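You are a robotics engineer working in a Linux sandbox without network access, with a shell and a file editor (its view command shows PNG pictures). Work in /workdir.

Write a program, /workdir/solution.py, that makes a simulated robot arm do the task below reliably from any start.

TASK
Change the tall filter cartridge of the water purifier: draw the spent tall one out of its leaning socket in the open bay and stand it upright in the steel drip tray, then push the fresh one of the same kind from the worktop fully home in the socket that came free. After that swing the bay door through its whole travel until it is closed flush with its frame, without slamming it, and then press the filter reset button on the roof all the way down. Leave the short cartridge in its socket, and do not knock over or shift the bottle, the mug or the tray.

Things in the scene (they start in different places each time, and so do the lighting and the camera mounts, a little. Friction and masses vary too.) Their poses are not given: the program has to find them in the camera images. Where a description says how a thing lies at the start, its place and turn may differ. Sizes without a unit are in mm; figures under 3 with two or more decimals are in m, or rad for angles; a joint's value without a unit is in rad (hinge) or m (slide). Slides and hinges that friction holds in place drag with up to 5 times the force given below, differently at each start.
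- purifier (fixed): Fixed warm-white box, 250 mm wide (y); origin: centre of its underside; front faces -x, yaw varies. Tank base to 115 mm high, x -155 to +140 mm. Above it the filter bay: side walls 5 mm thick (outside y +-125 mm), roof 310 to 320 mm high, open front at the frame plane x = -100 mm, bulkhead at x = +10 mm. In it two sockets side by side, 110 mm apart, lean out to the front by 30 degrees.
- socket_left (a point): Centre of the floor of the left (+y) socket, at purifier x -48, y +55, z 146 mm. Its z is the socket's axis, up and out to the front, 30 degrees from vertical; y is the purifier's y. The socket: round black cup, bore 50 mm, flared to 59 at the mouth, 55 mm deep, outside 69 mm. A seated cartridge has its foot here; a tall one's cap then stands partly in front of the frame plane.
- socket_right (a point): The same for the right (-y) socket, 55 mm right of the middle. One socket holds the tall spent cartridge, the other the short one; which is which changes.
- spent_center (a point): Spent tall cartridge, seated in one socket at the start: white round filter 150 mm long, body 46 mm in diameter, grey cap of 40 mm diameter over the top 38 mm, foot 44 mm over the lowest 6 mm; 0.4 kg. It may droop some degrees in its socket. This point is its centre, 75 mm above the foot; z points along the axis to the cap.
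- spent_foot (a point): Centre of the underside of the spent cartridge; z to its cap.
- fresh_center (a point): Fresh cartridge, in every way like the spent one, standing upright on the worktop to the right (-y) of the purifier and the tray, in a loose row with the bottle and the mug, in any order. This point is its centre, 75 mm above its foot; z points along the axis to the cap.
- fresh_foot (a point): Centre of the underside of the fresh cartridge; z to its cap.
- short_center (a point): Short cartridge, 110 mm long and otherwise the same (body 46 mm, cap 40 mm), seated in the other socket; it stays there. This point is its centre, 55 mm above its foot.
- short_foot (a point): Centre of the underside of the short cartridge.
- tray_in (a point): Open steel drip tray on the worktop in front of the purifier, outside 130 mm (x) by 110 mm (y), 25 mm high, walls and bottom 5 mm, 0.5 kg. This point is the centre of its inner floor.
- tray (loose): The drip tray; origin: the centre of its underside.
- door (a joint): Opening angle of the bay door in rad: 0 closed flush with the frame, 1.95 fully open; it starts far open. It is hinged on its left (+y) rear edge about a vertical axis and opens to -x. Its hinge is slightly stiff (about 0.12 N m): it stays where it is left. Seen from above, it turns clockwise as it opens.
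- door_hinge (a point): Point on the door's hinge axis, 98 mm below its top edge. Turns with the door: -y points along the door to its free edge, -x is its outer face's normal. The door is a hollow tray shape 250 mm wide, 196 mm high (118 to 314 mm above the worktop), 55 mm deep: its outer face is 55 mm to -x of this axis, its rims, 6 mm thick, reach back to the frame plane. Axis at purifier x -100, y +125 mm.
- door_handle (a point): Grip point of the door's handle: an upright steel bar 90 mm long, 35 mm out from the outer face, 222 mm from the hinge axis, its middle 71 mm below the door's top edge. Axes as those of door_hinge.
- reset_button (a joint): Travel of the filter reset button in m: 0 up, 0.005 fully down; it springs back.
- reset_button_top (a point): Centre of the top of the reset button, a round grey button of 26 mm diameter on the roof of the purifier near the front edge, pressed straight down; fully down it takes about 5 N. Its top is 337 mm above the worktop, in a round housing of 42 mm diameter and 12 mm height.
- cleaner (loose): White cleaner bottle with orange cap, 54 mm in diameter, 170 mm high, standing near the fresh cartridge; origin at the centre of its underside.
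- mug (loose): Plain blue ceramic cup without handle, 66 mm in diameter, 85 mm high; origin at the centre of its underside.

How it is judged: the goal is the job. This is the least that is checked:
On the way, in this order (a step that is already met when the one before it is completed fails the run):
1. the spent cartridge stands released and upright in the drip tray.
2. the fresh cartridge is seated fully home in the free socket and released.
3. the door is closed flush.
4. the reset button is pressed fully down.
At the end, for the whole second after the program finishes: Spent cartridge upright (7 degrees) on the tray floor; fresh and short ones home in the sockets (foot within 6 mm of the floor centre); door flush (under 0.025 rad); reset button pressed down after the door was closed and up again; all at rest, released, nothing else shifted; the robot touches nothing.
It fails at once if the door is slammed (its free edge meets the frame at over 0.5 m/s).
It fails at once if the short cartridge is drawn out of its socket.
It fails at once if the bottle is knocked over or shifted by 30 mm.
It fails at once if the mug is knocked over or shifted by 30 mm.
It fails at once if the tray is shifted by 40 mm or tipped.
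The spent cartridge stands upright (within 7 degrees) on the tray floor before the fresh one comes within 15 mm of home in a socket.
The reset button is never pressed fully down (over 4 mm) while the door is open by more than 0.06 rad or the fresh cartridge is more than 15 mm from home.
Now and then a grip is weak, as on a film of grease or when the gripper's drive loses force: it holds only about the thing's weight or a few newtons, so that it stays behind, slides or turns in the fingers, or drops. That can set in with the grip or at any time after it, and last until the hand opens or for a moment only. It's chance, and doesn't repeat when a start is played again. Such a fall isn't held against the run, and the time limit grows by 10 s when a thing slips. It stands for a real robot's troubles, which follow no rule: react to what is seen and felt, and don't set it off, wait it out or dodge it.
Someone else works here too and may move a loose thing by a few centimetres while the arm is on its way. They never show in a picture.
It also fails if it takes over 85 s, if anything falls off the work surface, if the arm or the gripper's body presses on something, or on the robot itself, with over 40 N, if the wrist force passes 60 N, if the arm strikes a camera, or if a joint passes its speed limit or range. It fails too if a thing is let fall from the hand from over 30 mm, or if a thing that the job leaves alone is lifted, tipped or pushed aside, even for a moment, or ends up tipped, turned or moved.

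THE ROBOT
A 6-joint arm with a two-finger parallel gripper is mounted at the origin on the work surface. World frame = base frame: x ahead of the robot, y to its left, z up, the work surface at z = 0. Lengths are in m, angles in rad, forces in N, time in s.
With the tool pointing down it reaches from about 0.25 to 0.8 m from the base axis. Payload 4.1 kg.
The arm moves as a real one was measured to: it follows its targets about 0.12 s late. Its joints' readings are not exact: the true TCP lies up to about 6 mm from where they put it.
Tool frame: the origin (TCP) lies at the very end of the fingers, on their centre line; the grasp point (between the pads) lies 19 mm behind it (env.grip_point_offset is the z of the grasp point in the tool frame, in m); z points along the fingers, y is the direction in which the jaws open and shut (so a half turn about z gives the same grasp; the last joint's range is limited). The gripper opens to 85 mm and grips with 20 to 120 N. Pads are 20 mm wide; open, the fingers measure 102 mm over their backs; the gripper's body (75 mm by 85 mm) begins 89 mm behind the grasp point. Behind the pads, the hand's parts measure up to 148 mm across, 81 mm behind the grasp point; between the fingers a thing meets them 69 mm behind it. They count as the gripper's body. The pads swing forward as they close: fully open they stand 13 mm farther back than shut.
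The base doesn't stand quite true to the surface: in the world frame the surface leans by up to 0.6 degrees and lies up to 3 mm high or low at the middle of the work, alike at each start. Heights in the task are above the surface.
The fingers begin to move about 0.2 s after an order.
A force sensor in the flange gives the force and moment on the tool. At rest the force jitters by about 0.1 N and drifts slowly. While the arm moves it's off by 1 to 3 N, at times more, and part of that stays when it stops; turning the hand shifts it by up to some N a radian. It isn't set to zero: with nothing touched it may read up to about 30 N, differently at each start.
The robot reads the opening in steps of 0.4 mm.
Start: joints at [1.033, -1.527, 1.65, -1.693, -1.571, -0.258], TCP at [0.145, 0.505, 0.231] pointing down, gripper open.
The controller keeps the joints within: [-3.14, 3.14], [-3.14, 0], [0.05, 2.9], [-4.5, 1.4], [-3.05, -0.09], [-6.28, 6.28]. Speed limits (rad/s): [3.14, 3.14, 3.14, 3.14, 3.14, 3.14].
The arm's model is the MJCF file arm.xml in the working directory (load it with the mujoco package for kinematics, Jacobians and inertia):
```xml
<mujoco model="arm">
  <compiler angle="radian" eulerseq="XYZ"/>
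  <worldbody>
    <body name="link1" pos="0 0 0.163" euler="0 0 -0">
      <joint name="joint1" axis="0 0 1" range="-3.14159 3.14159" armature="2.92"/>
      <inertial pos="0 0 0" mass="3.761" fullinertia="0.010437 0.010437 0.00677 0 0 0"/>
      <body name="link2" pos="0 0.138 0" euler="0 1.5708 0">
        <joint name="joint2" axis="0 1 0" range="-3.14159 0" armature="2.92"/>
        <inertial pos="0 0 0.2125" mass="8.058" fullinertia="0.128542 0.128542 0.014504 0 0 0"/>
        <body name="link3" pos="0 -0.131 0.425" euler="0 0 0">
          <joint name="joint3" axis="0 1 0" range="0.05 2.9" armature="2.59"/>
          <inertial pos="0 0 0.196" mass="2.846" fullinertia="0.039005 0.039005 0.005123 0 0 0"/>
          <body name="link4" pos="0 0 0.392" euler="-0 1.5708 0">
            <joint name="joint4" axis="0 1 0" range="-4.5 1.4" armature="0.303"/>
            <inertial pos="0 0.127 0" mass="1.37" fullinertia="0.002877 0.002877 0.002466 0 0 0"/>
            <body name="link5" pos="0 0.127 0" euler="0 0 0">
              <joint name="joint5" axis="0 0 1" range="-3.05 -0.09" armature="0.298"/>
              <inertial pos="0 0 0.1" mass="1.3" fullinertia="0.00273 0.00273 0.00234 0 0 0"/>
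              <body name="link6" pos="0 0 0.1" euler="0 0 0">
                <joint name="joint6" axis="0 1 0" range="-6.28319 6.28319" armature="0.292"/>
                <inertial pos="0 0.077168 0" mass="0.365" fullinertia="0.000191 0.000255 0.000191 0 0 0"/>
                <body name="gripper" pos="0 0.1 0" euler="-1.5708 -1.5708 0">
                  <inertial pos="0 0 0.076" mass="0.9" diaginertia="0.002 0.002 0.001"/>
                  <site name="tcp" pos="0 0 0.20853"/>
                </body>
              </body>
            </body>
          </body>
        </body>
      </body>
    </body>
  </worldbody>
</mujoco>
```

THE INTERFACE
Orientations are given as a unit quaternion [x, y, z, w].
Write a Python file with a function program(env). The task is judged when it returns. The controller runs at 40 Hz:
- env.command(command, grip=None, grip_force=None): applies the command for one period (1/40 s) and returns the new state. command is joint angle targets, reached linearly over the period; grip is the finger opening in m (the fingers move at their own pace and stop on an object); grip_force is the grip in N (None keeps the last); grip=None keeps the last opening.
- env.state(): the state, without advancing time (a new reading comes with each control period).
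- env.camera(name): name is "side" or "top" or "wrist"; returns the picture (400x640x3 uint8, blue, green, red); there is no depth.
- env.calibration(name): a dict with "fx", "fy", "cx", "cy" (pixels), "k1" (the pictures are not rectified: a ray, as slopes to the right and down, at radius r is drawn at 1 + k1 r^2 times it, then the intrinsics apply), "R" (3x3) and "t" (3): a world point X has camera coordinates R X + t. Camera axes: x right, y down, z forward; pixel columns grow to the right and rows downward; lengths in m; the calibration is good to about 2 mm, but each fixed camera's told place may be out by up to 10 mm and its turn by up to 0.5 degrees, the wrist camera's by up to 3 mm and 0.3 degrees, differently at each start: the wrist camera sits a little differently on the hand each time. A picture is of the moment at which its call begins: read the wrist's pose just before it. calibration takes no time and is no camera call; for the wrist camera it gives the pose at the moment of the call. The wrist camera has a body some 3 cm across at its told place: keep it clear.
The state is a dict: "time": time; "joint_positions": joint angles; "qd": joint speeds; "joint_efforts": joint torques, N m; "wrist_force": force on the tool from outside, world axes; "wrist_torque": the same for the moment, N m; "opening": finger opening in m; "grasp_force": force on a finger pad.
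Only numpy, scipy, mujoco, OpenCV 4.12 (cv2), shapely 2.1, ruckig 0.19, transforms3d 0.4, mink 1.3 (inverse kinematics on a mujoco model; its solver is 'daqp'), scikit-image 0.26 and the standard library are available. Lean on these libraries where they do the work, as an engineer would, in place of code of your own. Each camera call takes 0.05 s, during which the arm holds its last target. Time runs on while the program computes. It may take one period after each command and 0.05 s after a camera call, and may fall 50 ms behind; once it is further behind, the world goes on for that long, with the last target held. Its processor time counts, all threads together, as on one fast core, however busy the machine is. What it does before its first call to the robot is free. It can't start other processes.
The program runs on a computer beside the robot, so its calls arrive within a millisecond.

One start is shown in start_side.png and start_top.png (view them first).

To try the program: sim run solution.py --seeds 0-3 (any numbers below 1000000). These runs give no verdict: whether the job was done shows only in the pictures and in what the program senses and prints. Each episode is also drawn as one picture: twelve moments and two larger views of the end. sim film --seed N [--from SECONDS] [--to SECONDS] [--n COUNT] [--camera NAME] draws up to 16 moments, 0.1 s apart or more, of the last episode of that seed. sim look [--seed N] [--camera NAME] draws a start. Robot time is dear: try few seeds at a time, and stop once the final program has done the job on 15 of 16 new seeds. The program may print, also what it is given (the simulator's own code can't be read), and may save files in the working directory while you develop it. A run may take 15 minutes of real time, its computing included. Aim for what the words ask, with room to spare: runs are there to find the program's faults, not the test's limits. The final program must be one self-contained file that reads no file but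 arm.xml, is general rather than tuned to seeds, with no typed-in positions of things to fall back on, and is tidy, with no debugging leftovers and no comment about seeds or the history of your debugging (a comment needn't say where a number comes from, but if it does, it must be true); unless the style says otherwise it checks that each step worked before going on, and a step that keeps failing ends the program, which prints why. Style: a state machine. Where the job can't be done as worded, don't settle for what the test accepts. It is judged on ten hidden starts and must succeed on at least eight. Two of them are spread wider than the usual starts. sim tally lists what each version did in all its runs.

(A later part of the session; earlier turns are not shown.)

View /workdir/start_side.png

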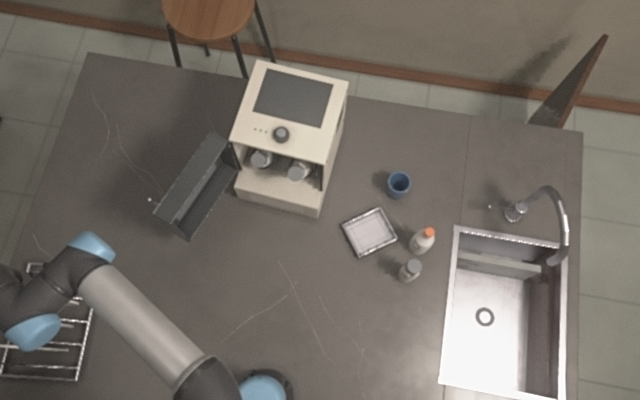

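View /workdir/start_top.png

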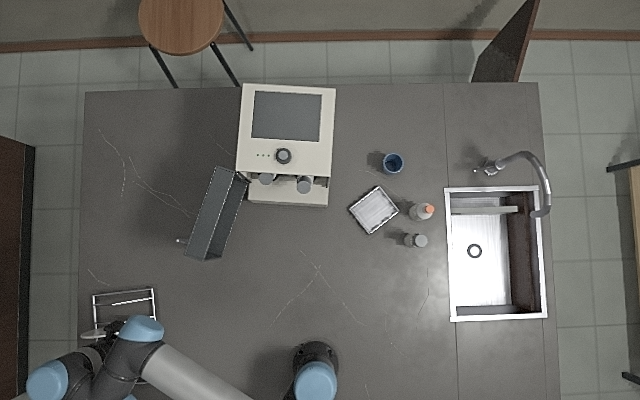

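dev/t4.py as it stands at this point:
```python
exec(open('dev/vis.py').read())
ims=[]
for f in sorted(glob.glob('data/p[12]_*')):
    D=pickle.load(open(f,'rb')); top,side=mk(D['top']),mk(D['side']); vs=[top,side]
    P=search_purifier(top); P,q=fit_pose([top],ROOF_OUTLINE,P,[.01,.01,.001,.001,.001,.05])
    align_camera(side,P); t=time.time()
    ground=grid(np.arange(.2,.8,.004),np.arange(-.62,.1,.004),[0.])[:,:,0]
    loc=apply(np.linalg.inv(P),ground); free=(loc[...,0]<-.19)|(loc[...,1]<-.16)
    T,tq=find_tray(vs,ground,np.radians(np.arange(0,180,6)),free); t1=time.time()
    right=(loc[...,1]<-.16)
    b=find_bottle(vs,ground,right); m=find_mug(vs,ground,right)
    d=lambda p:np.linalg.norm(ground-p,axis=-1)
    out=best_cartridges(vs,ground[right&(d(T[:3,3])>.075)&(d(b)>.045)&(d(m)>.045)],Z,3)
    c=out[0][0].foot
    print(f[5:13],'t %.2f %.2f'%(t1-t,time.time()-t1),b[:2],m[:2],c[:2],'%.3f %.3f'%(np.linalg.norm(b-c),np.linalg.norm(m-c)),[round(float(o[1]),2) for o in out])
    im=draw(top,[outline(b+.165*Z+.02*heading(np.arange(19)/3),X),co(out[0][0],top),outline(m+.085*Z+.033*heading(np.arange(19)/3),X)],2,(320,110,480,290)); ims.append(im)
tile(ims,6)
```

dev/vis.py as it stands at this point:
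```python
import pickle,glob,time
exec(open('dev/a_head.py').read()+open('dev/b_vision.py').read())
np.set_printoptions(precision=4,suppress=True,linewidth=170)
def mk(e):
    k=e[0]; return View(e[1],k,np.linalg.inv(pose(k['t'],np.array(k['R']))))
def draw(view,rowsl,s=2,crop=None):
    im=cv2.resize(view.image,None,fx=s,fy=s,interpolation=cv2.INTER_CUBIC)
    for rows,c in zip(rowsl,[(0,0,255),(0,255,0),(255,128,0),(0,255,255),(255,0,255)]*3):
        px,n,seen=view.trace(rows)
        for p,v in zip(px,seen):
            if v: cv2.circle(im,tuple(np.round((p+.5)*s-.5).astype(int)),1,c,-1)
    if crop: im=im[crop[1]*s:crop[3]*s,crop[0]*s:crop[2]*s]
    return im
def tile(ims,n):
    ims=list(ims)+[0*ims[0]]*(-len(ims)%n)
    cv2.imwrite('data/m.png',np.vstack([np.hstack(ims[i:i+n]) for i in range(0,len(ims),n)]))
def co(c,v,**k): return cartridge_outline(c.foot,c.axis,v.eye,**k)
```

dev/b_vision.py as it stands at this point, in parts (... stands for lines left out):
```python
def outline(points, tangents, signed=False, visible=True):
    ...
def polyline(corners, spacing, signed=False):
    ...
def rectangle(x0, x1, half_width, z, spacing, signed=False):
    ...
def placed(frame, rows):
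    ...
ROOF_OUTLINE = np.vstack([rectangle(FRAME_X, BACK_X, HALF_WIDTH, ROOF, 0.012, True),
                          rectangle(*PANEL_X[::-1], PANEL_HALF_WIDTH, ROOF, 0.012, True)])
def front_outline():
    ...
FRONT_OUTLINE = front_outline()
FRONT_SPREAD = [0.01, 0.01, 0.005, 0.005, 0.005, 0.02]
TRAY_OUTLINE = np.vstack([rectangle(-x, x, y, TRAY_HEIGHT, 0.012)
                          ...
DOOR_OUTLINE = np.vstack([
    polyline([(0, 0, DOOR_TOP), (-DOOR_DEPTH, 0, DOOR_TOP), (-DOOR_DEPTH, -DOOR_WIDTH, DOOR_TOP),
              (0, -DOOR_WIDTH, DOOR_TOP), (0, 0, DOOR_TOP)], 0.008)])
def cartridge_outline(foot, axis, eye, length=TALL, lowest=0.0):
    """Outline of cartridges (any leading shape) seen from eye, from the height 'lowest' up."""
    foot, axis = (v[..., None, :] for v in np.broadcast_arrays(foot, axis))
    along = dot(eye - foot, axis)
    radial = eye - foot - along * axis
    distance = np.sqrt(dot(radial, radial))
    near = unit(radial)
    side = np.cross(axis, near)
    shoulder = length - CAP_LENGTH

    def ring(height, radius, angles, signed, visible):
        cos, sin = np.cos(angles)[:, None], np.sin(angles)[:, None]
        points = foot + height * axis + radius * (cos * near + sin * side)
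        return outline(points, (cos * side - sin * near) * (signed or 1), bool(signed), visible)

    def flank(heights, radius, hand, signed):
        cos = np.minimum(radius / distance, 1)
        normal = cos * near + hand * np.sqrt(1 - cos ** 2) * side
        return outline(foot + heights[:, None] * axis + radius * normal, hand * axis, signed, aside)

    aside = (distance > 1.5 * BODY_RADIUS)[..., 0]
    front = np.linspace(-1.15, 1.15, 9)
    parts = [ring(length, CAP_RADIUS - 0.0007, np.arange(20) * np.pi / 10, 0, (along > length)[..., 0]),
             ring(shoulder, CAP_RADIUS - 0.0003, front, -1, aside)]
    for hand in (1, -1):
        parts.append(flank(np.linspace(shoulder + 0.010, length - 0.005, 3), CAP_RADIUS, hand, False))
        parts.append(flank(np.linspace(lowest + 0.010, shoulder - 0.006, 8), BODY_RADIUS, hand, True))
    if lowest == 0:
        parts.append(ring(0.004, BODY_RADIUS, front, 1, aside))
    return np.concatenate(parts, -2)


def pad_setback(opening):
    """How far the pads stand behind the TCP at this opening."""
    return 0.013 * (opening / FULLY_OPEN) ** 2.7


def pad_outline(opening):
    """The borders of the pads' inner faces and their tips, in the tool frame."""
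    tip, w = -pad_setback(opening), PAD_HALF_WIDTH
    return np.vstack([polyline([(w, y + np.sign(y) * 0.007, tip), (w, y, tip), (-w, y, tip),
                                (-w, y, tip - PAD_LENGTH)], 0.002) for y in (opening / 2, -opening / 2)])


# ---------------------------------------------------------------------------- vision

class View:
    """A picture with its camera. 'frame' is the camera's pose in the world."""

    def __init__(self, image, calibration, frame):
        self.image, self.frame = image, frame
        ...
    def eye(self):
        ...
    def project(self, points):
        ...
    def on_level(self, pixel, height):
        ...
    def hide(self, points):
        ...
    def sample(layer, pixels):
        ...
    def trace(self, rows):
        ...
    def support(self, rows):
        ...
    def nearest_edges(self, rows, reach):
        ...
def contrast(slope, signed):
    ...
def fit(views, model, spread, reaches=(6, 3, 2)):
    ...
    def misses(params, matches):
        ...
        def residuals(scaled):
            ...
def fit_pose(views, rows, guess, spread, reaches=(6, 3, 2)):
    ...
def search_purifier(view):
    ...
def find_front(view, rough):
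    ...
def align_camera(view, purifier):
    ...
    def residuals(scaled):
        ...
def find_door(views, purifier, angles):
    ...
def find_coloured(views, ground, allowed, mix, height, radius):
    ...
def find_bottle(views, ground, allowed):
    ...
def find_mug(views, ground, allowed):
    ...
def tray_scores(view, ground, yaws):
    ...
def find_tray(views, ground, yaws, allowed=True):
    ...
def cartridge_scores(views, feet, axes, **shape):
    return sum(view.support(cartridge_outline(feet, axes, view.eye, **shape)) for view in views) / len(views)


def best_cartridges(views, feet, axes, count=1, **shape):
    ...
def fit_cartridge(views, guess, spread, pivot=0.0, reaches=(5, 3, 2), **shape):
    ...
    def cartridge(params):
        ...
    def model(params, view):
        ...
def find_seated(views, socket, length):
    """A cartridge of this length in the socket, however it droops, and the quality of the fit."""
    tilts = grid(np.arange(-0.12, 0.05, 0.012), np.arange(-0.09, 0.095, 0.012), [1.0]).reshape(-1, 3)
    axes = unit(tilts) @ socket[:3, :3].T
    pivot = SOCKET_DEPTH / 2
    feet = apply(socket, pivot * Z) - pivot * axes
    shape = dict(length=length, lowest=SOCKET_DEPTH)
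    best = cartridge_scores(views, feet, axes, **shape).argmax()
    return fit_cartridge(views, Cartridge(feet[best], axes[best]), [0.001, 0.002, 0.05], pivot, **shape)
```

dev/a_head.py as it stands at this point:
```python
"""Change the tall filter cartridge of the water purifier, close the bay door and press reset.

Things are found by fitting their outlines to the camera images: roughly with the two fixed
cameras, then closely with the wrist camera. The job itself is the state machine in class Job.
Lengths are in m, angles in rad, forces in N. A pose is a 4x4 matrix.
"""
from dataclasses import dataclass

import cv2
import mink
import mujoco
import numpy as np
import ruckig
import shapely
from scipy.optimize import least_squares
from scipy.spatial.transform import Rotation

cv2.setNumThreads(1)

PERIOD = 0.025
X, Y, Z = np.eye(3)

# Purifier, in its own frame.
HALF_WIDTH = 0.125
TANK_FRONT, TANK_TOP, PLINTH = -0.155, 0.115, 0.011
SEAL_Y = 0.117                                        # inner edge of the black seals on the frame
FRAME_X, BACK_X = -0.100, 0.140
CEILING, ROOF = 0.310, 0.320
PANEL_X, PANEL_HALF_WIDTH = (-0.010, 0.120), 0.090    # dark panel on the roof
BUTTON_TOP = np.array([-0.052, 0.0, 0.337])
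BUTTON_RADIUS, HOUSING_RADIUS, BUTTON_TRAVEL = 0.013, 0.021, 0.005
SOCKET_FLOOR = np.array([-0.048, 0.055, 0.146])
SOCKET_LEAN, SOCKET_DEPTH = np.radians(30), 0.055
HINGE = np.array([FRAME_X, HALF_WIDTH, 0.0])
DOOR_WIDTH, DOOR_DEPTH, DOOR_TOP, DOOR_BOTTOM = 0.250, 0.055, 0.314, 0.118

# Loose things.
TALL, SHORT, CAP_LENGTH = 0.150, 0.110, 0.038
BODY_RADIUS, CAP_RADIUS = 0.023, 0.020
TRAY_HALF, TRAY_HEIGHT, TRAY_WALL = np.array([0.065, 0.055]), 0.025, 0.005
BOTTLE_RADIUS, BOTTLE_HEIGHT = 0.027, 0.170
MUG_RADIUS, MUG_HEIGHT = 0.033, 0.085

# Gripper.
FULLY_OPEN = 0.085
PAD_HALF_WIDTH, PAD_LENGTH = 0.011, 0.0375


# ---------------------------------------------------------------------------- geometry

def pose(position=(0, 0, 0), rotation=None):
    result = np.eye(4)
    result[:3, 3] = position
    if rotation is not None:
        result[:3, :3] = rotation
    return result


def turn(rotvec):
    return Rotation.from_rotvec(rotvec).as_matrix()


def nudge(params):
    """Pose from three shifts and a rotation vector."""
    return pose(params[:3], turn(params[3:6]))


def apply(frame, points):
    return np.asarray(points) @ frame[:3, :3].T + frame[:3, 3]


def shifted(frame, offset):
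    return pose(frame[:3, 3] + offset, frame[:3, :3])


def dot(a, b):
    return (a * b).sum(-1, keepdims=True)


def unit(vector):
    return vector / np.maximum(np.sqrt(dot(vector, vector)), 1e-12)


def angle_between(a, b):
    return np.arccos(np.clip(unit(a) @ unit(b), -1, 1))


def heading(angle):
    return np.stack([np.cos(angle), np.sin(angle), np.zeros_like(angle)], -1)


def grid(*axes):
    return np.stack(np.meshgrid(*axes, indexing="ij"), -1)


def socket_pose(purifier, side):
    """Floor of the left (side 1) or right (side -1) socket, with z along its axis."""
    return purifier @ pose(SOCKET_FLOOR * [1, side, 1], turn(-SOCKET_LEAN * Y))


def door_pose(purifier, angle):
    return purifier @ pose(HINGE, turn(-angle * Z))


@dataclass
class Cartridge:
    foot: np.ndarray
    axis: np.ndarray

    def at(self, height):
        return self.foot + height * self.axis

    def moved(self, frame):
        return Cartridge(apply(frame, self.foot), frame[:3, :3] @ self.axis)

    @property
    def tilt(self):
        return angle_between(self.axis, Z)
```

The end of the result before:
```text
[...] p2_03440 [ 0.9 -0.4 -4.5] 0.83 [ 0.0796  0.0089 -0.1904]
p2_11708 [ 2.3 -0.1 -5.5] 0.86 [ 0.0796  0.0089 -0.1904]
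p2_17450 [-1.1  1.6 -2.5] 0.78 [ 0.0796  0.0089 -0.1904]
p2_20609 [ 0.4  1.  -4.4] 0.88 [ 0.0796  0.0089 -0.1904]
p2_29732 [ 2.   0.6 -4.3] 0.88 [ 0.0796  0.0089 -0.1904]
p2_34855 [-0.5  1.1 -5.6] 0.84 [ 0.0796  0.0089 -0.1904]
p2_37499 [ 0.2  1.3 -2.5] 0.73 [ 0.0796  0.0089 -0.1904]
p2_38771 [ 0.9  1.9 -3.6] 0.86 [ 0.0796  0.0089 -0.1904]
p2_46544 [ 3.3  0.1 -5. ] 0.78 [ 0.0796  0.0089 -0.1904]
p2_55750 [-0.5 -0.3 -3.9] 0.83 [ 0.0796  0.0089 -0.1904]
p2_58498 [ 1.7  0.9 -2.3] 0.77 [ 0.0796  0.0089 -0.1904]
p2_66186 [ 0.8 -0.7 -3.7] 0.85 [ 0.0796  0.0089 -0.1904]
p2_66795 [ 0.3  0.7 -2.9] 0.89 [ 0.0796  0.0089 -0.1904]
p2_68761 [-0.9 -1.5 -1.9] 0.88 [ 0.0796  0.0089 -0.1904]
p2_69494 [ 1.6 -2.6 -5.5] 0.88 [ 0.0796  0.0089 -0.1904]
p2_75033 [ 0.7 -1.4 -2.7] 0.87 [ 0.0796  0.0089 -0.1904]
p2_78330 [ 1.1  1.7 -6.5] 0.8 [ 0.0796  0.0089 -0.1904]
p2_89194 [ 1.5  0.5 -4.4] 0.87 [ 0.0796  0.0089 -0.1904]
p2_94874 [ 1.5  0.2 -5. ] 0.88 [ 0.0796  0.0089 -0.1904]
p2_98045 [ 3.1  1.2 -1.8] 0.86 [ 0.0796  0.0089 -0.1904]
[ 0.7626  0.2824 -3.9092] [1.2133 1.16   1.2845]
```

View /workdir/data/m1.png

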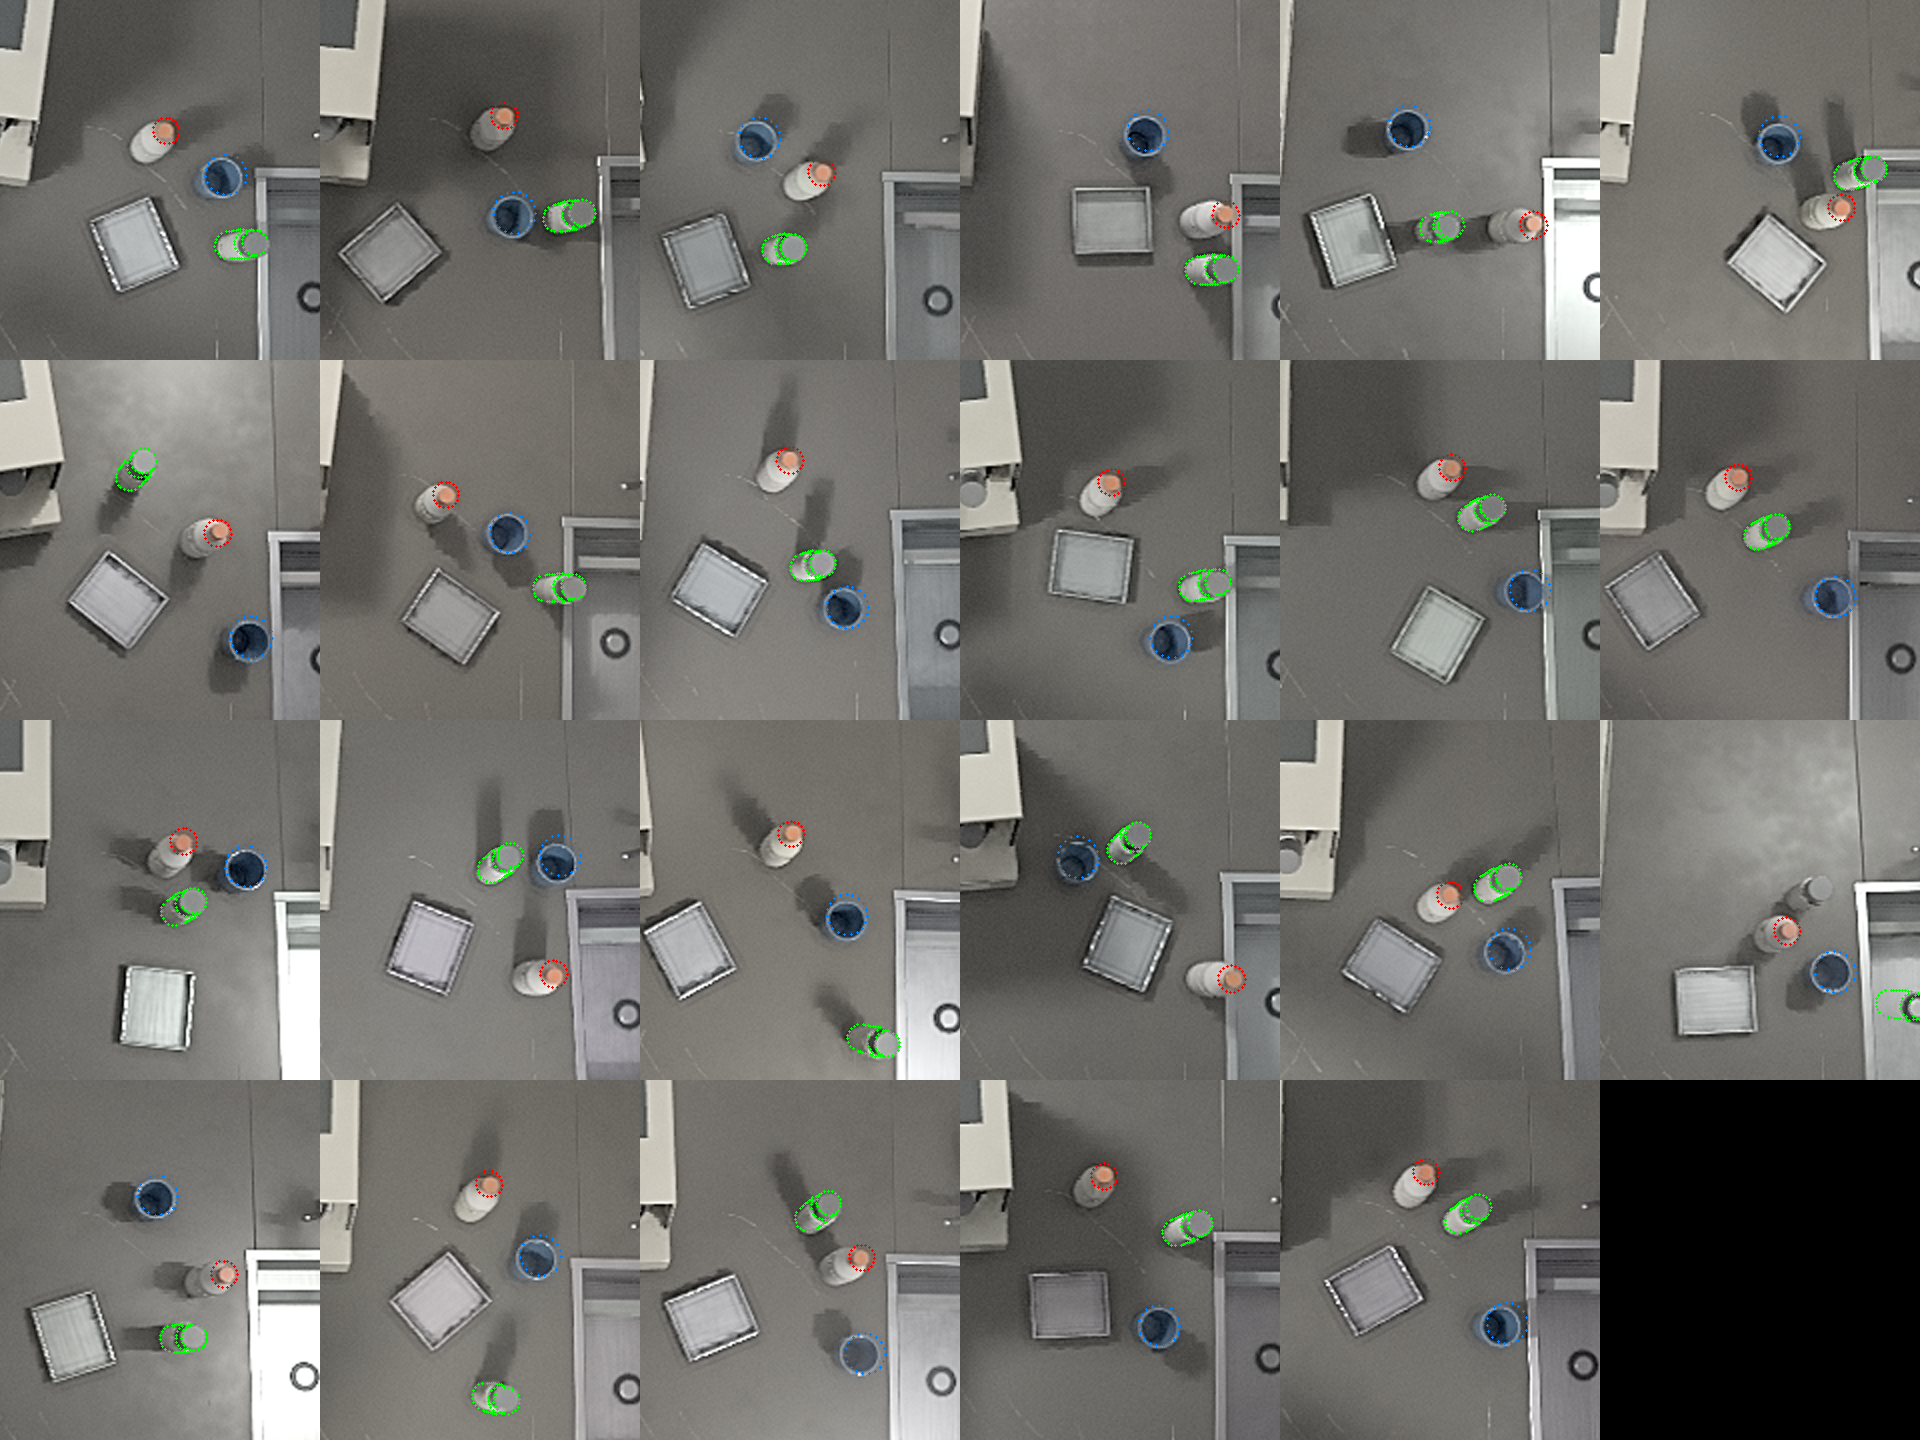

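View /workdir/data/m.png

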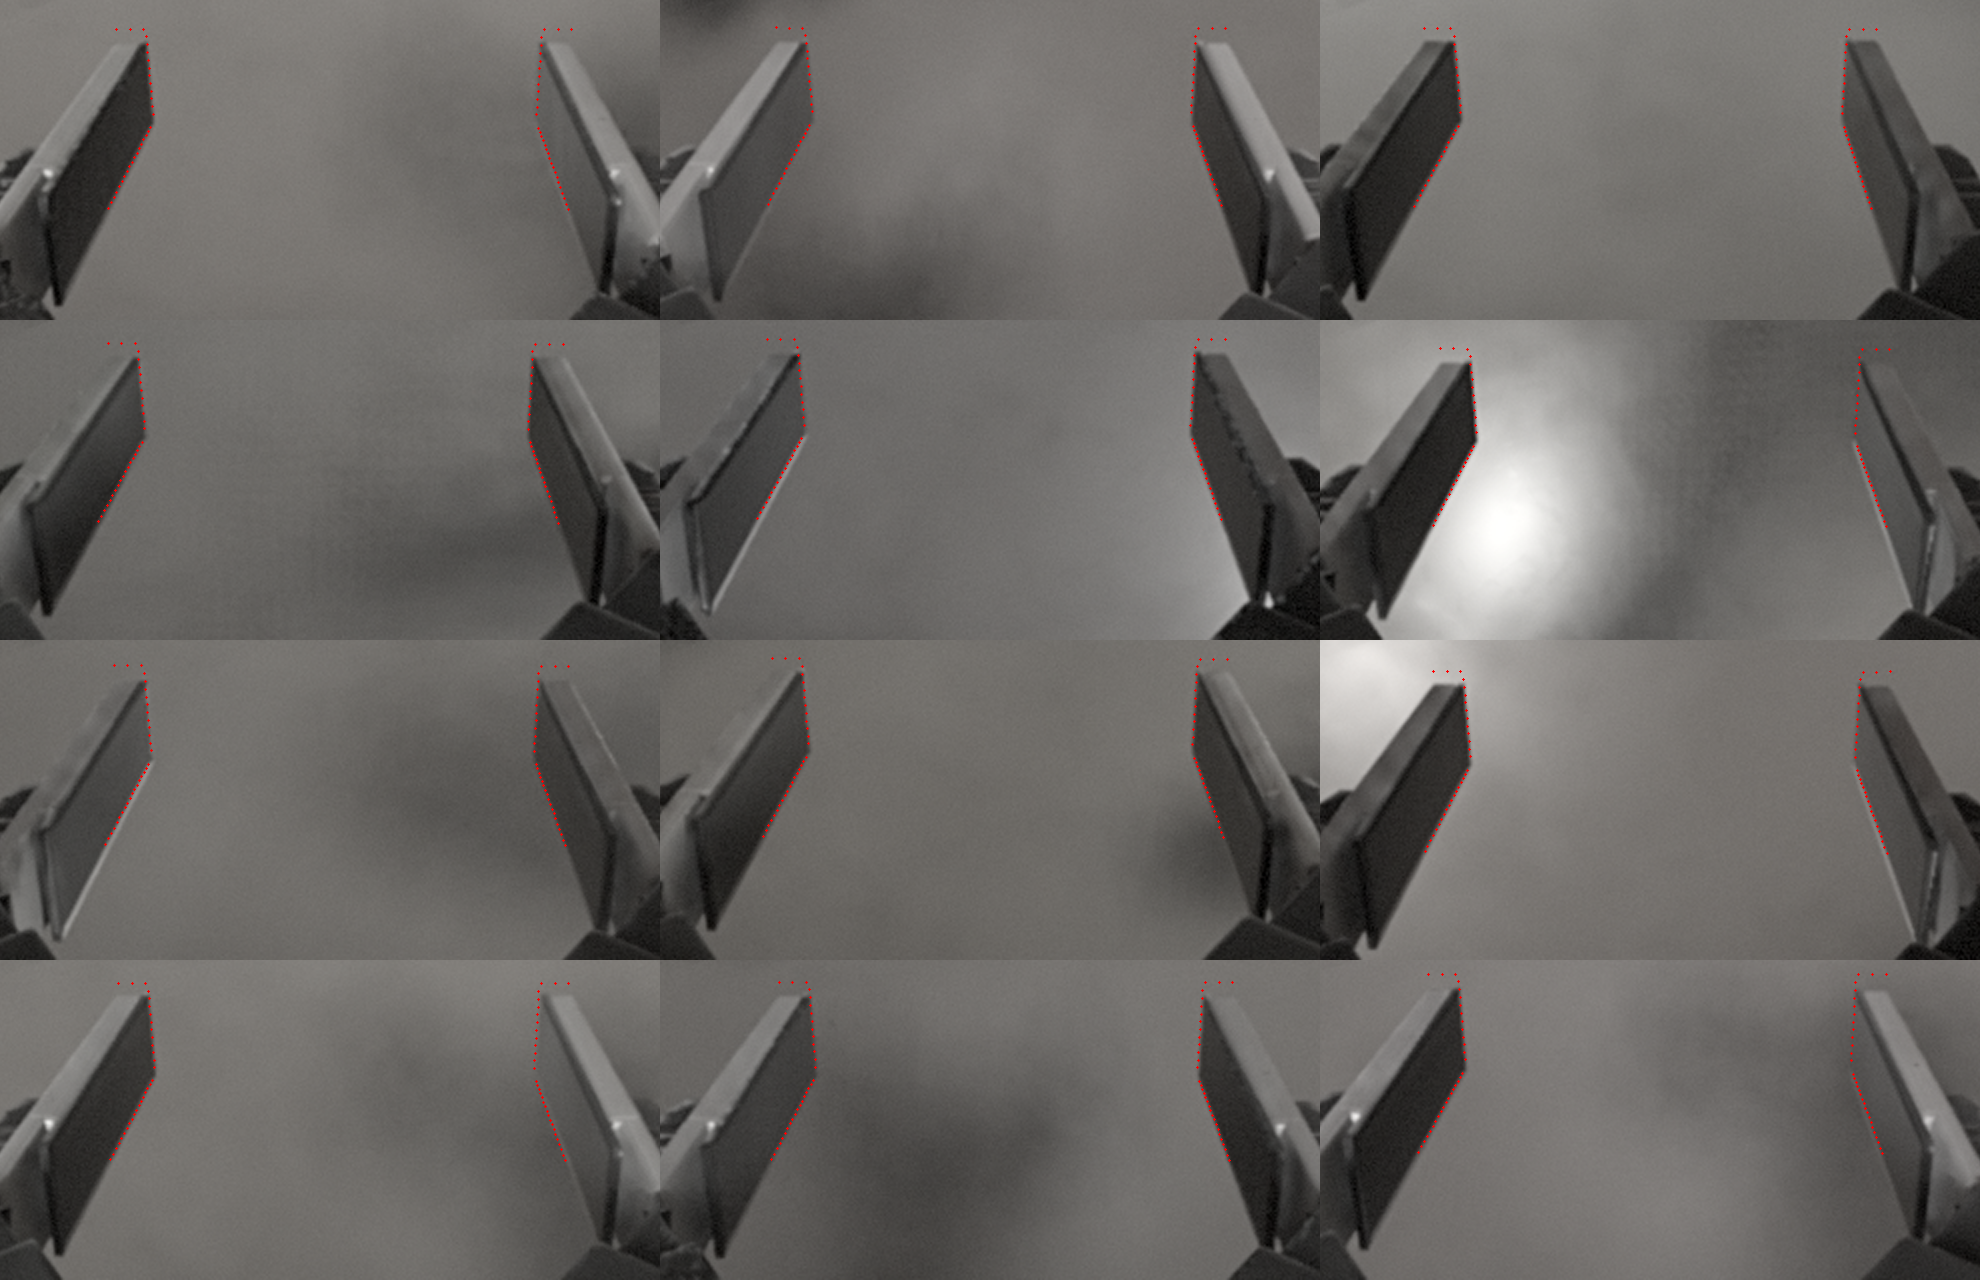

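```bash
cd /workdir; python - <<'E'
s=open('dev/b_vision.py').read()
a=s.index('def pad_setback'); b=s.index('# ---------------------------------------------------------------------------- vision')
s=s[:a]+s[b:]
s=s.replace("def flank(heights, radius, hand, signed):","def flank(heights, radius, hand):").replace("hand * axis, signed, aside)","axis, False, aside)").replace("CAP_RADIUS, hand, False))","CAP_RADIUS, hand))").replace("BODY_RADIUS, hand, True))","BODY_RADIUS, hand))").replace("front, 1, aside","front, False, aside")
s=s.replace("(cos * side - sin * near) * (signed or 1), bool(signed), visible)","sin * near - cos * side, signed, visible)").replace("np.pi / 10, 0, (along","np.pi / 10, False, (along").replace("front, -1, aside","front, True, aside")
s=s.replace("    return sum(view.support(cartridge_outline(feet, axes, view.eye, **shape)) for view in views) / len(views)","    scores = [view.support(cartridge_outline(feet, axes, view.eye, **shape)) for view in views]\n    return np.prod(scores, 0) ** (1 / len(views))")
s=s.replace("np.arange(-0.12, 0.05, 0.012)","np.arange(-0.16, 0.05, 0.012)")
s+='''
def find_standing(view, near, reach):
    """An upright cartridge within reach of this ground point, and the quality of the fit."""
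    offsets = np.arange(-reach, reach + 1e-6, 0.002)
    feet = near + grid(offsets, offsets, [0.0]).reshape(-1, 3)
    guess, _ = best_cartridges([view], feet, Z)[0]
    return fit_cartridge([view], guess, [0.004, 0.002, 0.005])


def find_held(view, tool, expected):
    """The cartridge in the fingers, which may have slid or turned between the pads."""
    grasp = apply(tool, GRASP_POINT)
    height = (grasp - expected.foot) @ expected.axis
    turns, slides, shifts = np.moveaxis(grid(np.arange(-0.7, 0.71, 0.02), np.arange(-0.015, 0.04, 0.003),
                                             np.arange(-0.009, 0.01, 0.003)).reshape(-1, 3, 1), 1, 0)
    axes = Rotation.from_rotvec(turns * tool[:3, 1]).apply(expected.axis)
    feet = expected.at(height) - (height + slides) * axes + shifts * np.cross(tool[:3, 1], axes)
    guess, _ = best_cartridges([view], feet, axes)[0]
    return fit_cartridge([view], guess, [0.002, 0.003, 0.02], height)

'''
open('dev/b_vision.py','w').write(s)
s=open('dev/a_head.py').read()
a=s.index('# Gripper.'); b=s.index('# ---------------------------------------------------------------------------- geometry')
s=s[:a]+'''# Gripper.
GRASP_POINT = np.array([0.0, 0.0, -0.019])
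PAD_HALF_WIDTH = 0.010
AROUND_CAP = 0.064                                    # opening with which the fingers pass the cap
GRIP_FORCE = 80.0
GRIP_HEIGHT = 0.117                                   # of the fingertips above a held cartridge's foot

# Motion.
CRUISE, CARRY, NEAR, CREEP = 0.45, 0.30, 0.10, 0.012  # speeds in m/s
JOINT_SPEED = 2.2
ABOVE_PURIFIER = 0.375                                # fingertip height that clears the door and the button


'''+s[b:]
s=s.replace('''@dataclass
class Cartridge''','''def tool_pose(position, yaw, lean=0.0):
    """Fingers down, leaning away from the wrist camera by 'lean'; the camera is on the side opposite 'yaw'."""
    return pose(position, turn(yaw * Z) @ turn(-lean * Y) @ np.diag([-1.0, 1.0, -1.0]))


def yaw_of(vector):
    return np.arctan2(vector[1], vector[0])


@dataclass
class Cartridge''')
open('dev/a_head.py','w').write(s)
E
cat > dev/c_arm.py <<'E'

# ---------------------------------------------------------------------------- the arm

class Trouble(Exception):
    """A step did not work."""


class Slipped(Trouble):
    """The cartridge is no longer in the fingers."""


class Bumped(Trouble):
    """The hand met something where the way should be free."""


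def timing(length, speed, acceleration):
    """Share of a path covered after each control period, from rest to rest."""
    request = ruckig.InputParameter(1)
    request.target_position, request.max_velocity = [max(length, 1e-5)], [speed]
    request.max_acceleration, request.max_jerk = [acceleration], [8 * acceleration]
    trajectory = ruckig.Trajectory(1)
    ruckig.Ruckig(1).calculate(request, trajectory)
    times = np.minimum(np.arange(PERIOD, trajectory.duration + PERIOD, PERIOD), trajectory.duration)
    return np.array([trajectory.at_time(t)[0][0] for t in times]) / max(length, 1e-5)


def blended_path(start, goals, speed, blend):
    """Poses along straight legs; each leg begins when 'blend' is left of the one before."""
    legs, begin, previous = [], 0, start
    for goal in goals:
        shift = goal[:3, 3] - previous[:3, 3]
        rotvec = Rotation.from_matrix(goal[:3, :3] @ previous[:3, :3].T).as_rotvec()
        length = max(np.linalg.norm(shift), 0.25 * np.linalg.norm(rotvec))
        shares = timing(length, speed, min(1.2, max(0.5, 3 * speed)))
        legs.append((begin, shares, shift, rotvec))
        begin += max(np.searchsorted(shares, 1 - blend / max(length, 1e-5)), len(shares) // 2)
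        previous = goal
    steps = np.arange(max(begin + len(shares) for begin, shares, _, _ in legs))
    positions, rotations = start[:3, 3], start[:3, :3]
    for begin, shares, shift, rotvec in legs:
        share = np.interp(steps - begin, np.arange(len(shares)), shares, left=0)[:, None]
        positions, rotations = positions + share * shift, turn(share * rotvec) @ rotations
    return [pose(position, rotation) for position, rotation in zip(positions, rotations)]


class Arm:
    def __init__(self, env):
        self.env = env
        model = mujoco.MjModel.from_xml_path("arm.xml")
        self.kinematics = mink.Configuration(model)
        self.task = mink.FrameTask("tcp", "site", position_cost=1.0, orientation_cost=0.3, lm_damping=1e-3)
        self.limits = [mink.ConfigurationLimit(model, min_distance_from_limits=0.03)]
        self.state = env.state()
        self.joints = np.array(self.state["joint_positions"])
        self.target = self.forward(self.joints)
        self.usual_force = self.force
        self.held = None                    # the cartridge in the fingers, in the tool frame

    @property
    def tool(self):
        return self.forward(self.state["joint_positions"])

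    @property
    def force(self):
        return np.array(self.state["wrist_force"])

    @property
    def opening(self):
        return self.state["opening"]

    def forward(self, joints):
        self.kinematics.update(joints)
        return self.kinematics.get_transform_frame_to_world("tcp", "site").as_matrix()

    def inverse(self, target, joints):
        self.kinematics.update(joints)
        self.task.set_target(mink.SE3.from_matrix(target))
        for _ in range(30):
            if np.abs(self.task.compute_error(self.kinematics)).max() < 5e-5:
                return self.kinematics.q.copy()
            change = mink.solve_ik(self.kinematics, [self.task], 1.0, "daqp", 1e-6, limits=self.limits)
            self.kinematics.integrate_inplace(change * min(1, 0.4 / np.abs(change).max()), 1.0)
        raise Trouble(f"the point {target[:3, 3].round(3)} is out of reach")

    def step(self, **gripper):
        self.state = self.env.command(self.joints, **gripper)
        self.usual_force = 0.95 * self.usual_force + 0.05 * self.force
        if self.held is not None and self.opening < 1.7 * CAP_RADIUS:
            self.held = None
            raise Slipped("the cartridge slipped out of the fingers")

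    def aim(self, target):
        self.joints, self.target = self.inverse(target, self.joints), target
        self.step()

    def wait(self, seconds):
        for _ in range(round(seconds / PERIOD)):
            self.step()

    def settle(self):
        for _ in range(20):
            self.step()
            if np.abs(self.state["qd"]).max() < 0.01:
                break

    def zero_force(self):
        """The force reading with the arm at rest."""
        self.settle()
        readings = []
        for _ in range(3):
            self.step()
            readings.append(self.force)
        return np.mean(readings, 0)

    def follow(self, plan, speed, bump):
        """Run along plan(speed) -> poses, more slowly if a joint would be too fast."""
        while True:
            targets, path = plan(speed), [self.joints]
            for target in targets:
                path.append(self.inverse(target, path[-1]))
            excess = np.abs(np.diff(path, axis=0)).max() / PERIOD / JOINT_SPEED
            if excess <= 1:
                break
            speed *= 0.9 / excess
        for i in range(len(targets)):
            self.joints, self.target = path[i + 1], targets[i]
            try:
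                self.step()
            except Slipped:
                self.brake(path[i + 1:])
                raise
            if np.linalg.norm(self.force - self.usual_force) > bump:
                self.back_up(path[:i + 2])
                raise Bumped(f"the hand bumped into something at {self.tool[:3, 3].round(3)}")

    def replay(self, path, indices):
        for index in indices:
            self.joints = np.array([np.interp(index, np.arange(len(path)), q) for q in np.transpose(path)])
            self.target = self.forward(self.joints)
            self.step()

    def brake(self, rest):
        """Come to a stop along the rest of the path."""
        self.replay(rest, np.cumsum(np.linspace(1, 0, 10)))

    def back_up(self, travelled):
        """Go back along the path, to some way before where the arm was when it felt the bump."""
        self.replay(travelled, len(travelled) - 1 - np.cumsum(np.linspace(1.5, 0, 22)))

    def move(self, *goals, speed=CRUISE, blend=0.03, bump=20.0):
        self.follow(lambda v: blended_path(self.target, goals, v, blend), speed, bump)

    def feel(self, direction, distance, speed, limit, zero=None, give=0.0):
        """Advance until something resists with 'limit', giving way sideways by 'give' in m/s per N.

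        speed(travel) is the speed after that much travel. Returns whether the limit was met.
        """
        zero = self.zero_force() if zero is None else zero
        travel = pace = 0.0
        while travel < distance:
            force = self.force - zero
            resistance = -force @ direction
            if resistance > limit or np.linalg.norm(force) > limit + 20:
                self.aim(pose(self.tool[:3, 3], self.target[:3, :3]))
                return True
            sideways = force + resistance * direction
            sideways = unit(sideways) * np.clip(give * (np.linalg.norm(sideways) - 1.5), 0, 0.012)
            pace = min(pace + 0.4 * PERIOD, speed(travel) / (1 + max(np.linalg.norm(force) - 3, 0) / 5))
            travel += pace * PERIOD
            self.aim(shifted(self.target, (pace * direction + sideways) * PERIOD))
        return False

    def set_fingers(self, opening):
        """Order an opening without waiting for it."""
        self.held = None
        self.step(grip=opening, grip_force=GRIP_FORCE)

    def work_fingers(self, opening):
        """Order an opening and wait until the fingers have stopped."""
        self.set_fingers(opening)
        self.wait(0.25)
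        history = []
        while len(history) < 60 and (len(history) < 5 or np.ptp(history[-5:]) > 0.0005):
            self.step()
            history.append(self.opening)

    def look(self, name="wrist"):
        if name == "wrist":
            self.settle()
        tool, calibration = self.tool, self.env.calibration(name)
        frame = np.linalg.inv(pose(calibration["t"], np.array(calibration["R"])))
        view = View(self.env.camera(name), calibration, frame)
        if name == "wrist":
            inner = self.opening / 2 - 0.002
            for hand in (1, -1):
                view.hide(apply(tool, grid([-0.013, 0.013], hand * (inner + np.array([0, 0.013])), [0, -0.05])))
                view.hide(apply(tool, grid([-0.02, 0.02], hand * (inner + np.array([0, 0.04])), [-0.05, -0.1])))
        return view

E
cat > dev/d_job.py <<'E'

# ---------------------------------------------------------------------------- the job

def slowing(distance, fast, slow=CREEP):
    """A speed that falls from fast to slow as the travel comes up to distance."""
    return lambda travel: np.clip(np.sqrt(max(0.3 * (distance - travel), 0)), slow, fast)


def grip_pose(cartridge, jaw_axis):
    """The tool along the cartridge's axis, with the pads on its cap."""
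    z = -cartridge.axis
    x = unit(np.cross(jaw_axis, z))
    return pose(cartridge.at(GRIP_HEIGHT), np.column_stack([x, np.cross(z, x), z]))


class Job:
    def __init__(self, env):
        self.arm = Arm(env)

    def run(self):
        state = self.survey
        while state is not None:
            self.note(state.__name__)
            state = state()

    def note(self, text):
        print(f"{self.arm.state['time']:5.1f} s  {text}")

    @property
    def socket(self):
        return socket_pose(self.purifier, self.side)

    def survey(self):
        arm = self.arm
        self.fixed = [arm.look("top"), arm.look("side")]
        rough, quality = fit_pose(self.fixed[:1], ROOF_OUTLINE, search_purifier(self.fixed[0]),
                                  [0.01, 0.01, 0.001, 0.001, 0.001, 0.05])
        arm.set_fingers(0.0)
        lean = np.radians(40)
        arm.move(shifted(arm.target, (ABOVE_PURIFIER - arm.target[2, 3]) * Z),
                 rough @ tool_pose((-0.24, 0.0, ABOVE_PURIFIER), 0.0, lean),
                 rough @ tool_pose((-0.22, 0.0, 0.29), 0.0, lean))
        self.front = arm.look()
        self.purifier, quality = find_front(self.front, rough)
        fits = {(side, length): find_seated([self.front], socket_pose(self.purifier, side), length)
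                for side in (1, -1) for length in (TALL, SHORT)}
        scores = {side: fits[side, TALL][1] + fits[-side, SHORT][1] for side in (1, -1)}
        self.side = max(scores, key=scores.get)
        self.spent = fits[self.side, TALL][0]
        self.note(f"purifier {self.purifier[:3,3]} q {quality:.2f} {scores}")
        for view in self.fixed:
            align_camera(view, self.purifier)
        self.door, quality = find_door(self.fixed, self.purifier, np.arange(1.0, 2.0, 0.01))
        self.level = self.purifier[2, 3]
        ground = grid(np.arange(0.2, 0.8, 0.004), np.arange(-0.62, 0.1, 0.004), [self.level])[:, :, 0]
        local = apply(np.linalg.inv(self.purifier), ground)
        right = local[..., 1] < -0.16
        self.tray, tq = find_tray(self.fixed, ground, np.radians(np.arange(0, 180, 6)), right | (local[..., 0] < -0.19))
        self.bottle, self.mug = find_bottle(self.fixed, ground, right), find_mug(self.fixed, ground, right)
        for centre, radius in ((self.tray[:3, 3], 0.075), (self.bottle, 0.045), (self.mug, 0.045)):
            right &= np.linalg.norm(ground - centre, axis=-1) > radius
        self.candidates = best_cartridges(self.fixed, ground[right], Z, 3)
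        self.fresh = self.candidates[0][0]
        self.note(f"door {self.door:.2f} {quality:.2f} tray {self.tray[:3,3]} {tq:.2f} fresh {self.fresh.foot} {[c[1] for c in self.candidates]}")
        return self.grip_seated

    def look_at_held(self):
        arm = self.arm
        view = arm.look()
        tool = arm.tool
        found, quality = find_held(view, tool, arm.held.moved(tool))
        arm.held = found.moved(np.linalg.inv(tool))
        self.note(f"held {arm.held} {quality:.2f} opening {arm.opening:.4f}")
        view.hide(cartridge_outline(found.foot, found.axis, view.eye)[:, :3])
        return view

    def holding_pose(self, wanted, jaw_axis):
        """The tool pose that brings the held cartridge to the wanted one."""
        return grip_pose(wanted, jaw_axis) @ np.linalg.inv(grip_pose(self.arm.held, Y))

    def close_on(self, cartridge):
        arm = self.arm
        arm.work_fingers(0.0)
        self.note(f"opening {arm.opening} force {arm.state['grasp_force']}")
        if not 1.8 * CAP_RADIUS < arm.opening < 2.15 * BODY_RADIUS:
            raise Trouble("the fingers did not close on the cartridge")
        arm.held = cartridge.moved(np.linalg.inv(arm.tool))

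    def grip_seated(self):
        arm, jaw = self.arm, self.purifier[:3, 1]
        arm.set_fingers(AROUND_CAP)
        arm.move(shifted(grip_pose(self.spent, jaw), 0.065 * self.spent.axis))
        views = [arm.look(), self.front]
        self.purifier, quality = fit_pose(views, FRONT_OUTLINE, self.purifier, FRONT_SPREAD)
        self.spent, sq = find_seated(views, self.socket, TALL)
        self.note(f"purifier {self.purifier[:3,3]} q {quality:.2f} spent {self.spent.moved(np.linalg.inv(self.socket))} {sq:.2f}")
        grip = grip_pose(self.spent, jaw)
        arm.move(shifted(grip, 0.045 * self.spent.axis), grip, speed=NEAR, blend=0.005, bump=10)
        arm.settle()
        self.close_on(self.spent)
        return self.draw_out

    def draw_out(self):
        arm = self.arm
        if arm.feel(self.spent.axis, 0.075, slowing(0.075, 0.07, 0.02), 30, give=0.001):
            raise Trouble("stuck")
        self.look_at_held()
        return self.stand_in_tray

    def stand_in_tray(self):
        arm = self.arm
        porch = shifted(arm.target, -0.11 * self.purifier[:3, 0])
        yaw = yaw_of(self.tray[:3, 3])
        jaw = heading(yaw + np.pi / 2)
        over = self.holding_pose(Cartridge(self.tray[:3, 3] + 0.19 * Z, Z), jaw)
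        arm.move(porch, over, shifted(over, -0.09 * Z), speed=CARRY)
        view = self.look_at_held()
        offsets = np.arange(-0.07, 0.07, 0.002)
        ground = self.tray[:3, 3] + grid(offsets, offsets, [0.0])[:, :, 0]
        self.tray, quality = find_tray([view], ground, np.radians(np.arange(0, 180, 4)))
        self.note(f"tray {self.tray[:3,3]} {quality:.2f}")
        self.spent = Cartridge(apply(self.tray, TRAY_WALL * Z), Z)
        arm.move(shifted(self.holding_pose(self.spent, jaw), 0.04 * Z), speed=CARRY)
        touched = arm.feel(-Z, 0.055, slowing(0.032, 0.06), 6)
        self.spent = arm.held.moved(arm.tool)
        self.note(f"touched {touched} {self.spent}")
        self.level = self.spent.foot[2] - TRAY_WALL
        arm.work_fingers(AROUND_CAP)
        arm.move(shifted(arm.target, 0.09 * Z), speed=CARRY)
        self.spent, quality = find_standing(arm.look(), self.spent.foot, 0.02)
        self.note(f"spent {self.spent} {quality:.2f}")
        return self.grip_standing

    def grip_standing(self):
        arm = self.arm
        yaws = yaw_of(self.fresh.foot) + np.linspace(-1.5, 1.5, 21)
        def room(yaw):
            hand = shapely.LineString([(self.fresh.foot + s * 0.045 * heading(yaw + np.pi / 2))[:2] for s in (1, -1)])
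            return min(0.08, *(hand.distance(shapely.Point(p[:2])) for p in (self.bottle, self.spent.foot))) - 0.005 * abs(yaw - yaws[10])
        jaw = heading(max(yaws, key=room) + np.pi / 2)
        self.fresh.foot[2] = self.level
        arm.set_fingers(0.085)
        arm.move(shifted(grip_pose(self.fresh, jaw), 0.085 * Z))
        self.fresh, quality = find_standing(arm.look(), self.fresh.foot, 0.06)
        self.note(f"fresh {self.fresh} {quality:.2f}")
        arm.set_fingers(AROUND_CAP)
        arm.move(shifted(grip_pose(self.fresh, jaw), 0.06 * Z), speed=CARRY)
        self.fresh, quality = find_standing(arm.look(), self.fresh.foot, 0.06)
        self.note(f"fresh {self.fresh} {quality:.2f}")
        self.fresh.axis = Z
        grip = grip_pose(self.fresh, jaw)
        arm.move(shifted(grip, 0.045 * Z), grip, speed=NEAR, blend=0.005, bump=8)
        arm.settle()
        self.close_on(self.fresh)
        arm.move(shifted(arm.target, 0.02 * Z), speed=NEAR)
        self.look_at_held()
        return self.insert

    def insert(self):
        arm, jaw = self.arm, self.purifier[:3, 1]
        axis = self.socket[:3, 2]
        ready = self.holding_pose(Cartridge(apply(self.socket, 0.075 * Z), axis), jaw)
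        corner = self.holding_pose(Cartridge(apply(self.purifier, (-0.23, -0.21, 0.20)), Z), jaw)
        arm.move(shifted(arm.target, 0.18 * Z), corner, shifted(ready, -0.11 * self.purifier[:3, 0]), shifted(ready, -0.02 * self.purifier[:3, 0]), speed=CARRY)
        view = self.look_at_held()
        before = self.socket
        self.purifier, quality = fit_pose([view], FRONT_OUTLINE, self.purifier, [0.003] * 6)
        self.note(f"socket moved {(np.linalg.inv(before) @ self.socket)[:3, 3]} {quality:.2f}")
        arm.move(self.holding_pose(Cartridge(apply(self.socket, 0.068 * Z), axis), jaw), speed=NEAR)
        met = arm.feel(-axis, 0.08, slowing(0.06, 0.035), 14, give=0.001)
        self.note(f"met {met} {arm.held.moved(np.linalg.inv(self.socket) @ arm.tool)}")
        arm.work_fingers(AROUND_CAP)
        arm.move(shifted(arm.target, 0.06 * axis), self.purifier @ tool_pose((-0.21, self.side * 0.04, 0.30), 0.0, np.radians(40)), speed=CARRY, blend=0.01)
        self.fresh, quality = find_seated([arm.look()], self.socket, TALL)
        self.note(f"fresh {self.fresh.moved(np.linalg.inv(self.socket))} {quality:.2f}")
        return self.close_door

    def close_door(self):
        arm = self.arm
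        arm.set_fingers(0.0)
        def pusher(angle, height=DOOR_TOP - 0.025):
            return door_pose(self.purifier, angle) @ tool_pose((-DOOR_DEPTH - PAD_HALF_WIDTH, -0.165, height), 0.0)
        arm.move(shifted(arm.target, (ABOVE_PURIFIER - arm.target[2, 3]) * Z), pusher(self.door + 0.17, ABOVE_PURIFIER))
        door, quality = find_door([arm.look()], self.purifier, self.door + np.arange(-0.2, 0.2, 0.005))
        self.note(f"door {self.door:.3f} {door:.3f} {quality:.2f}")
        start, end = door + 0.15, 0.07
        arm.move(pusher(start), speed=CARRY, bump=10)
        arm.follow(lambda v: [pusher(start + (end - start) * s) for s in timing(start - end, v, 1.0)], 0.8, 20)
        met = arm.feel(self.purifier[:3, 0], 0.025, lambda _: CREEP, 10)
        self.note(f"met {met} {apply(np.linalg.inv(self.purifier), arm.tool[:3, 3])}")
        back = shifted(arm.target, -0.015 * self.purifier[:3, 0])
        arm.move(back, shifted(back, 0.09 * Z), self.purifier @ tool_pose(BUTTON_TOP + [0.0, 0, 0.05], 0.0), speed=CARRY, blend=0.008)
        view = arm.look()
        before = self.purifier
        self.purifier, quality = fit_pose([view], np.vstack([ROOF_OUTLINE]), self.purifier, [0.003] * 6)
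        door, dq = find_door([view], self.purifier, np.arange(-0.02, 0.4, 0.005))
        self.note(f"door {door:.3f} {dq:.2f} roof {quality:.2f} {apply(self.purifier, BUTTON_TOP) - apply(before, BUTTON_TOP)}")
        return self.press_reset

    def press_reset(self):
        arm = self.arm
        arm.move(self.purifier @ tool_pose(BUTTON_TOP + 0.01 * Z, 0.0), speed=NEAR)
        met = arm.feel(-Z, 0.025, lambda _: 0.008, 11)
        self.note(f"met {met} {apply(np.linalg.inv(self.purifier), arm.tool[:3, 3])}")
        arm.wait(0.3)
        arm.move(shifted(arm.target, 0.06 * Z), speed=CARRY)
        arm.settle()


def program(env):
    Job(env).run()
E
cat > dev/harness.py <<'E'


# ---- development harness (not part of the solution)
import pickle as _pickle, traceback as _tb
_program = program
class _Env:
    def __init__(s, env):
        s.env, s.log, s.pics, s.k, s.g = env, [], [], {}, None
    def state(s): return s.env.state()
    def command(s, q, **k):
        s.g = k.get('grip', s.g)
        st = s.env.command(q, **k); s.log.append((np.array(q), s.g, st)); return st
    def calibration(s, n):
        s.k[n] = s.env.calibration(n); return s.k[n]
    def camera(s, n):
        st = s.env.state(); im = s.env.camera(n); s.pics.append((s.k[n], im, n, st)); return im
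def program(env):
    np.set_printoptions(precision=4, suppress=True, linewidth=200, legacy='1.25')
    e = _Env(env)
    tag = '%05d' % (abs(env.calibration('top')['t'][0] * 1e7) % 1e5)
    print('tag', tag)
    try: _program(e)
    except Exception: print(_tb.format_exc())
    _pickle.dump((e.log, e.pics), open(f'data/r_{tag}.pkl', 'wb'))
E
cat > dev/build.sh <<'E'
cd /workdir; cat dev/a_head.py dev/b_vision.py dev/c_arm.py dev/d_job.py > solution.py; cat solution.py dev/harness.py > dev/logged.py
E
python dev/t4.py | cut -c1-200 | awk '{print $1,$(NF-2),$(NF-1),$NF}' | tr '\n' ';'; sh dev/build.sh; sim run dev/logged.py --seeds 0
```

```text
p1_77971 [0.52, 0.28, 0.26];p1_81355 [0.62, 0.26, 0.25];p1_97095 [0.66, 0.3, 0.26];p2_03440 [0.62, 0.28, 0.25];p2_11708 [0.43, 0.34, 0.33];p2_17450 [0.59, 0.29, 0.27];p2_20609 [0.52, 0.3, 0.28];p2_29732 [0.48, 0.27, 0.27];p2_34855 [0.7, 0.26, 0.26];p2_37499 [0.56, 0.28, 0.27];p2_38771 [0.71, 0.3, 0.28];p2_46544 [0.65, 0.29, 0.25];p2_55750 [0.51, 0.33, 0.29];p2_58498 [0.67, 0.33, 0.26];p2_66186 [0.51, 0.29, 0.28];p2_66795 [0.6, 0.29, 0.26];p2_68761 [0.72, 0.25, 0.25];p2_69494 [0.42, 0.35, 0.35];p2_75033 [0.4, 0.3, 0.29];p2_78330 [0.66, 0.32, 0.26];p2_89194 [0.56, 0.31, 0.29];p2_94874 [0.65, 0.24, 0.23];p2_98045 [0.66, 0.36, 0.26];seed 0: ran (8.32 s, 0.64 s of it while the program computed)
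  peaks (forces smoothed over 0.04 s; joint_speed as a share of its limit): {'wrist_N': 9.72, 'joint_speed': 0.63}
  printed:
    tag 77971
      0.0 s  survey
      3.6 s  purifier [0.7073 0.0408 0.0008] q 0.80 {1: 0.792555961246584, -1: 1.1521739130434783}
      3.6 s  door 1.59 0.92 tray [ 0.4505 -0.2575  0.001 ] 0.61 fresh [ 0.44   -0.408   0.0008] [0.5187676314573275, 0.2569827213104898, 0.2569065400958854]
      3.6 s  grip_seated
      5.2 s  purifier [0.7059 0.0409 0.0027] q 0.75 spent Cartridge(foot=array([ 0.0007, -0.0015,  0.0011]), axis=array([-0.043,  0.008,  0.999])) 0.69
      7.0 s  opening 0.035626 force 80.79899936914444
    Traceback (most recent call last):
      File "/workdir/dev/logged.py", line 946, in program
        try: _program(e)
             ~~~~~~~~^^^
      File "/workdir/dev/logged.py", line 924, in program
        Job(env).run()
        ~~~~~~~~~~~~^^
      File "/workdir/dev/logged.py", line 737, in run
        state = state()
      File "/workdir/dev/logged.py", line 813, in grip_seated
        self.close_on(self.spent)
        ~~~~~~~~~~~~~^^^^^^^^^^^^
      File "/workdir/dev/logged.py", line 799, in close_on
        raise Trouble("the fingers did not close on the cartridge")
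    program.Trouble: the fingers did not close on the cartridge
seed 0 drawn, picture: /workdir/pics/film_26_0.png
1 run
```

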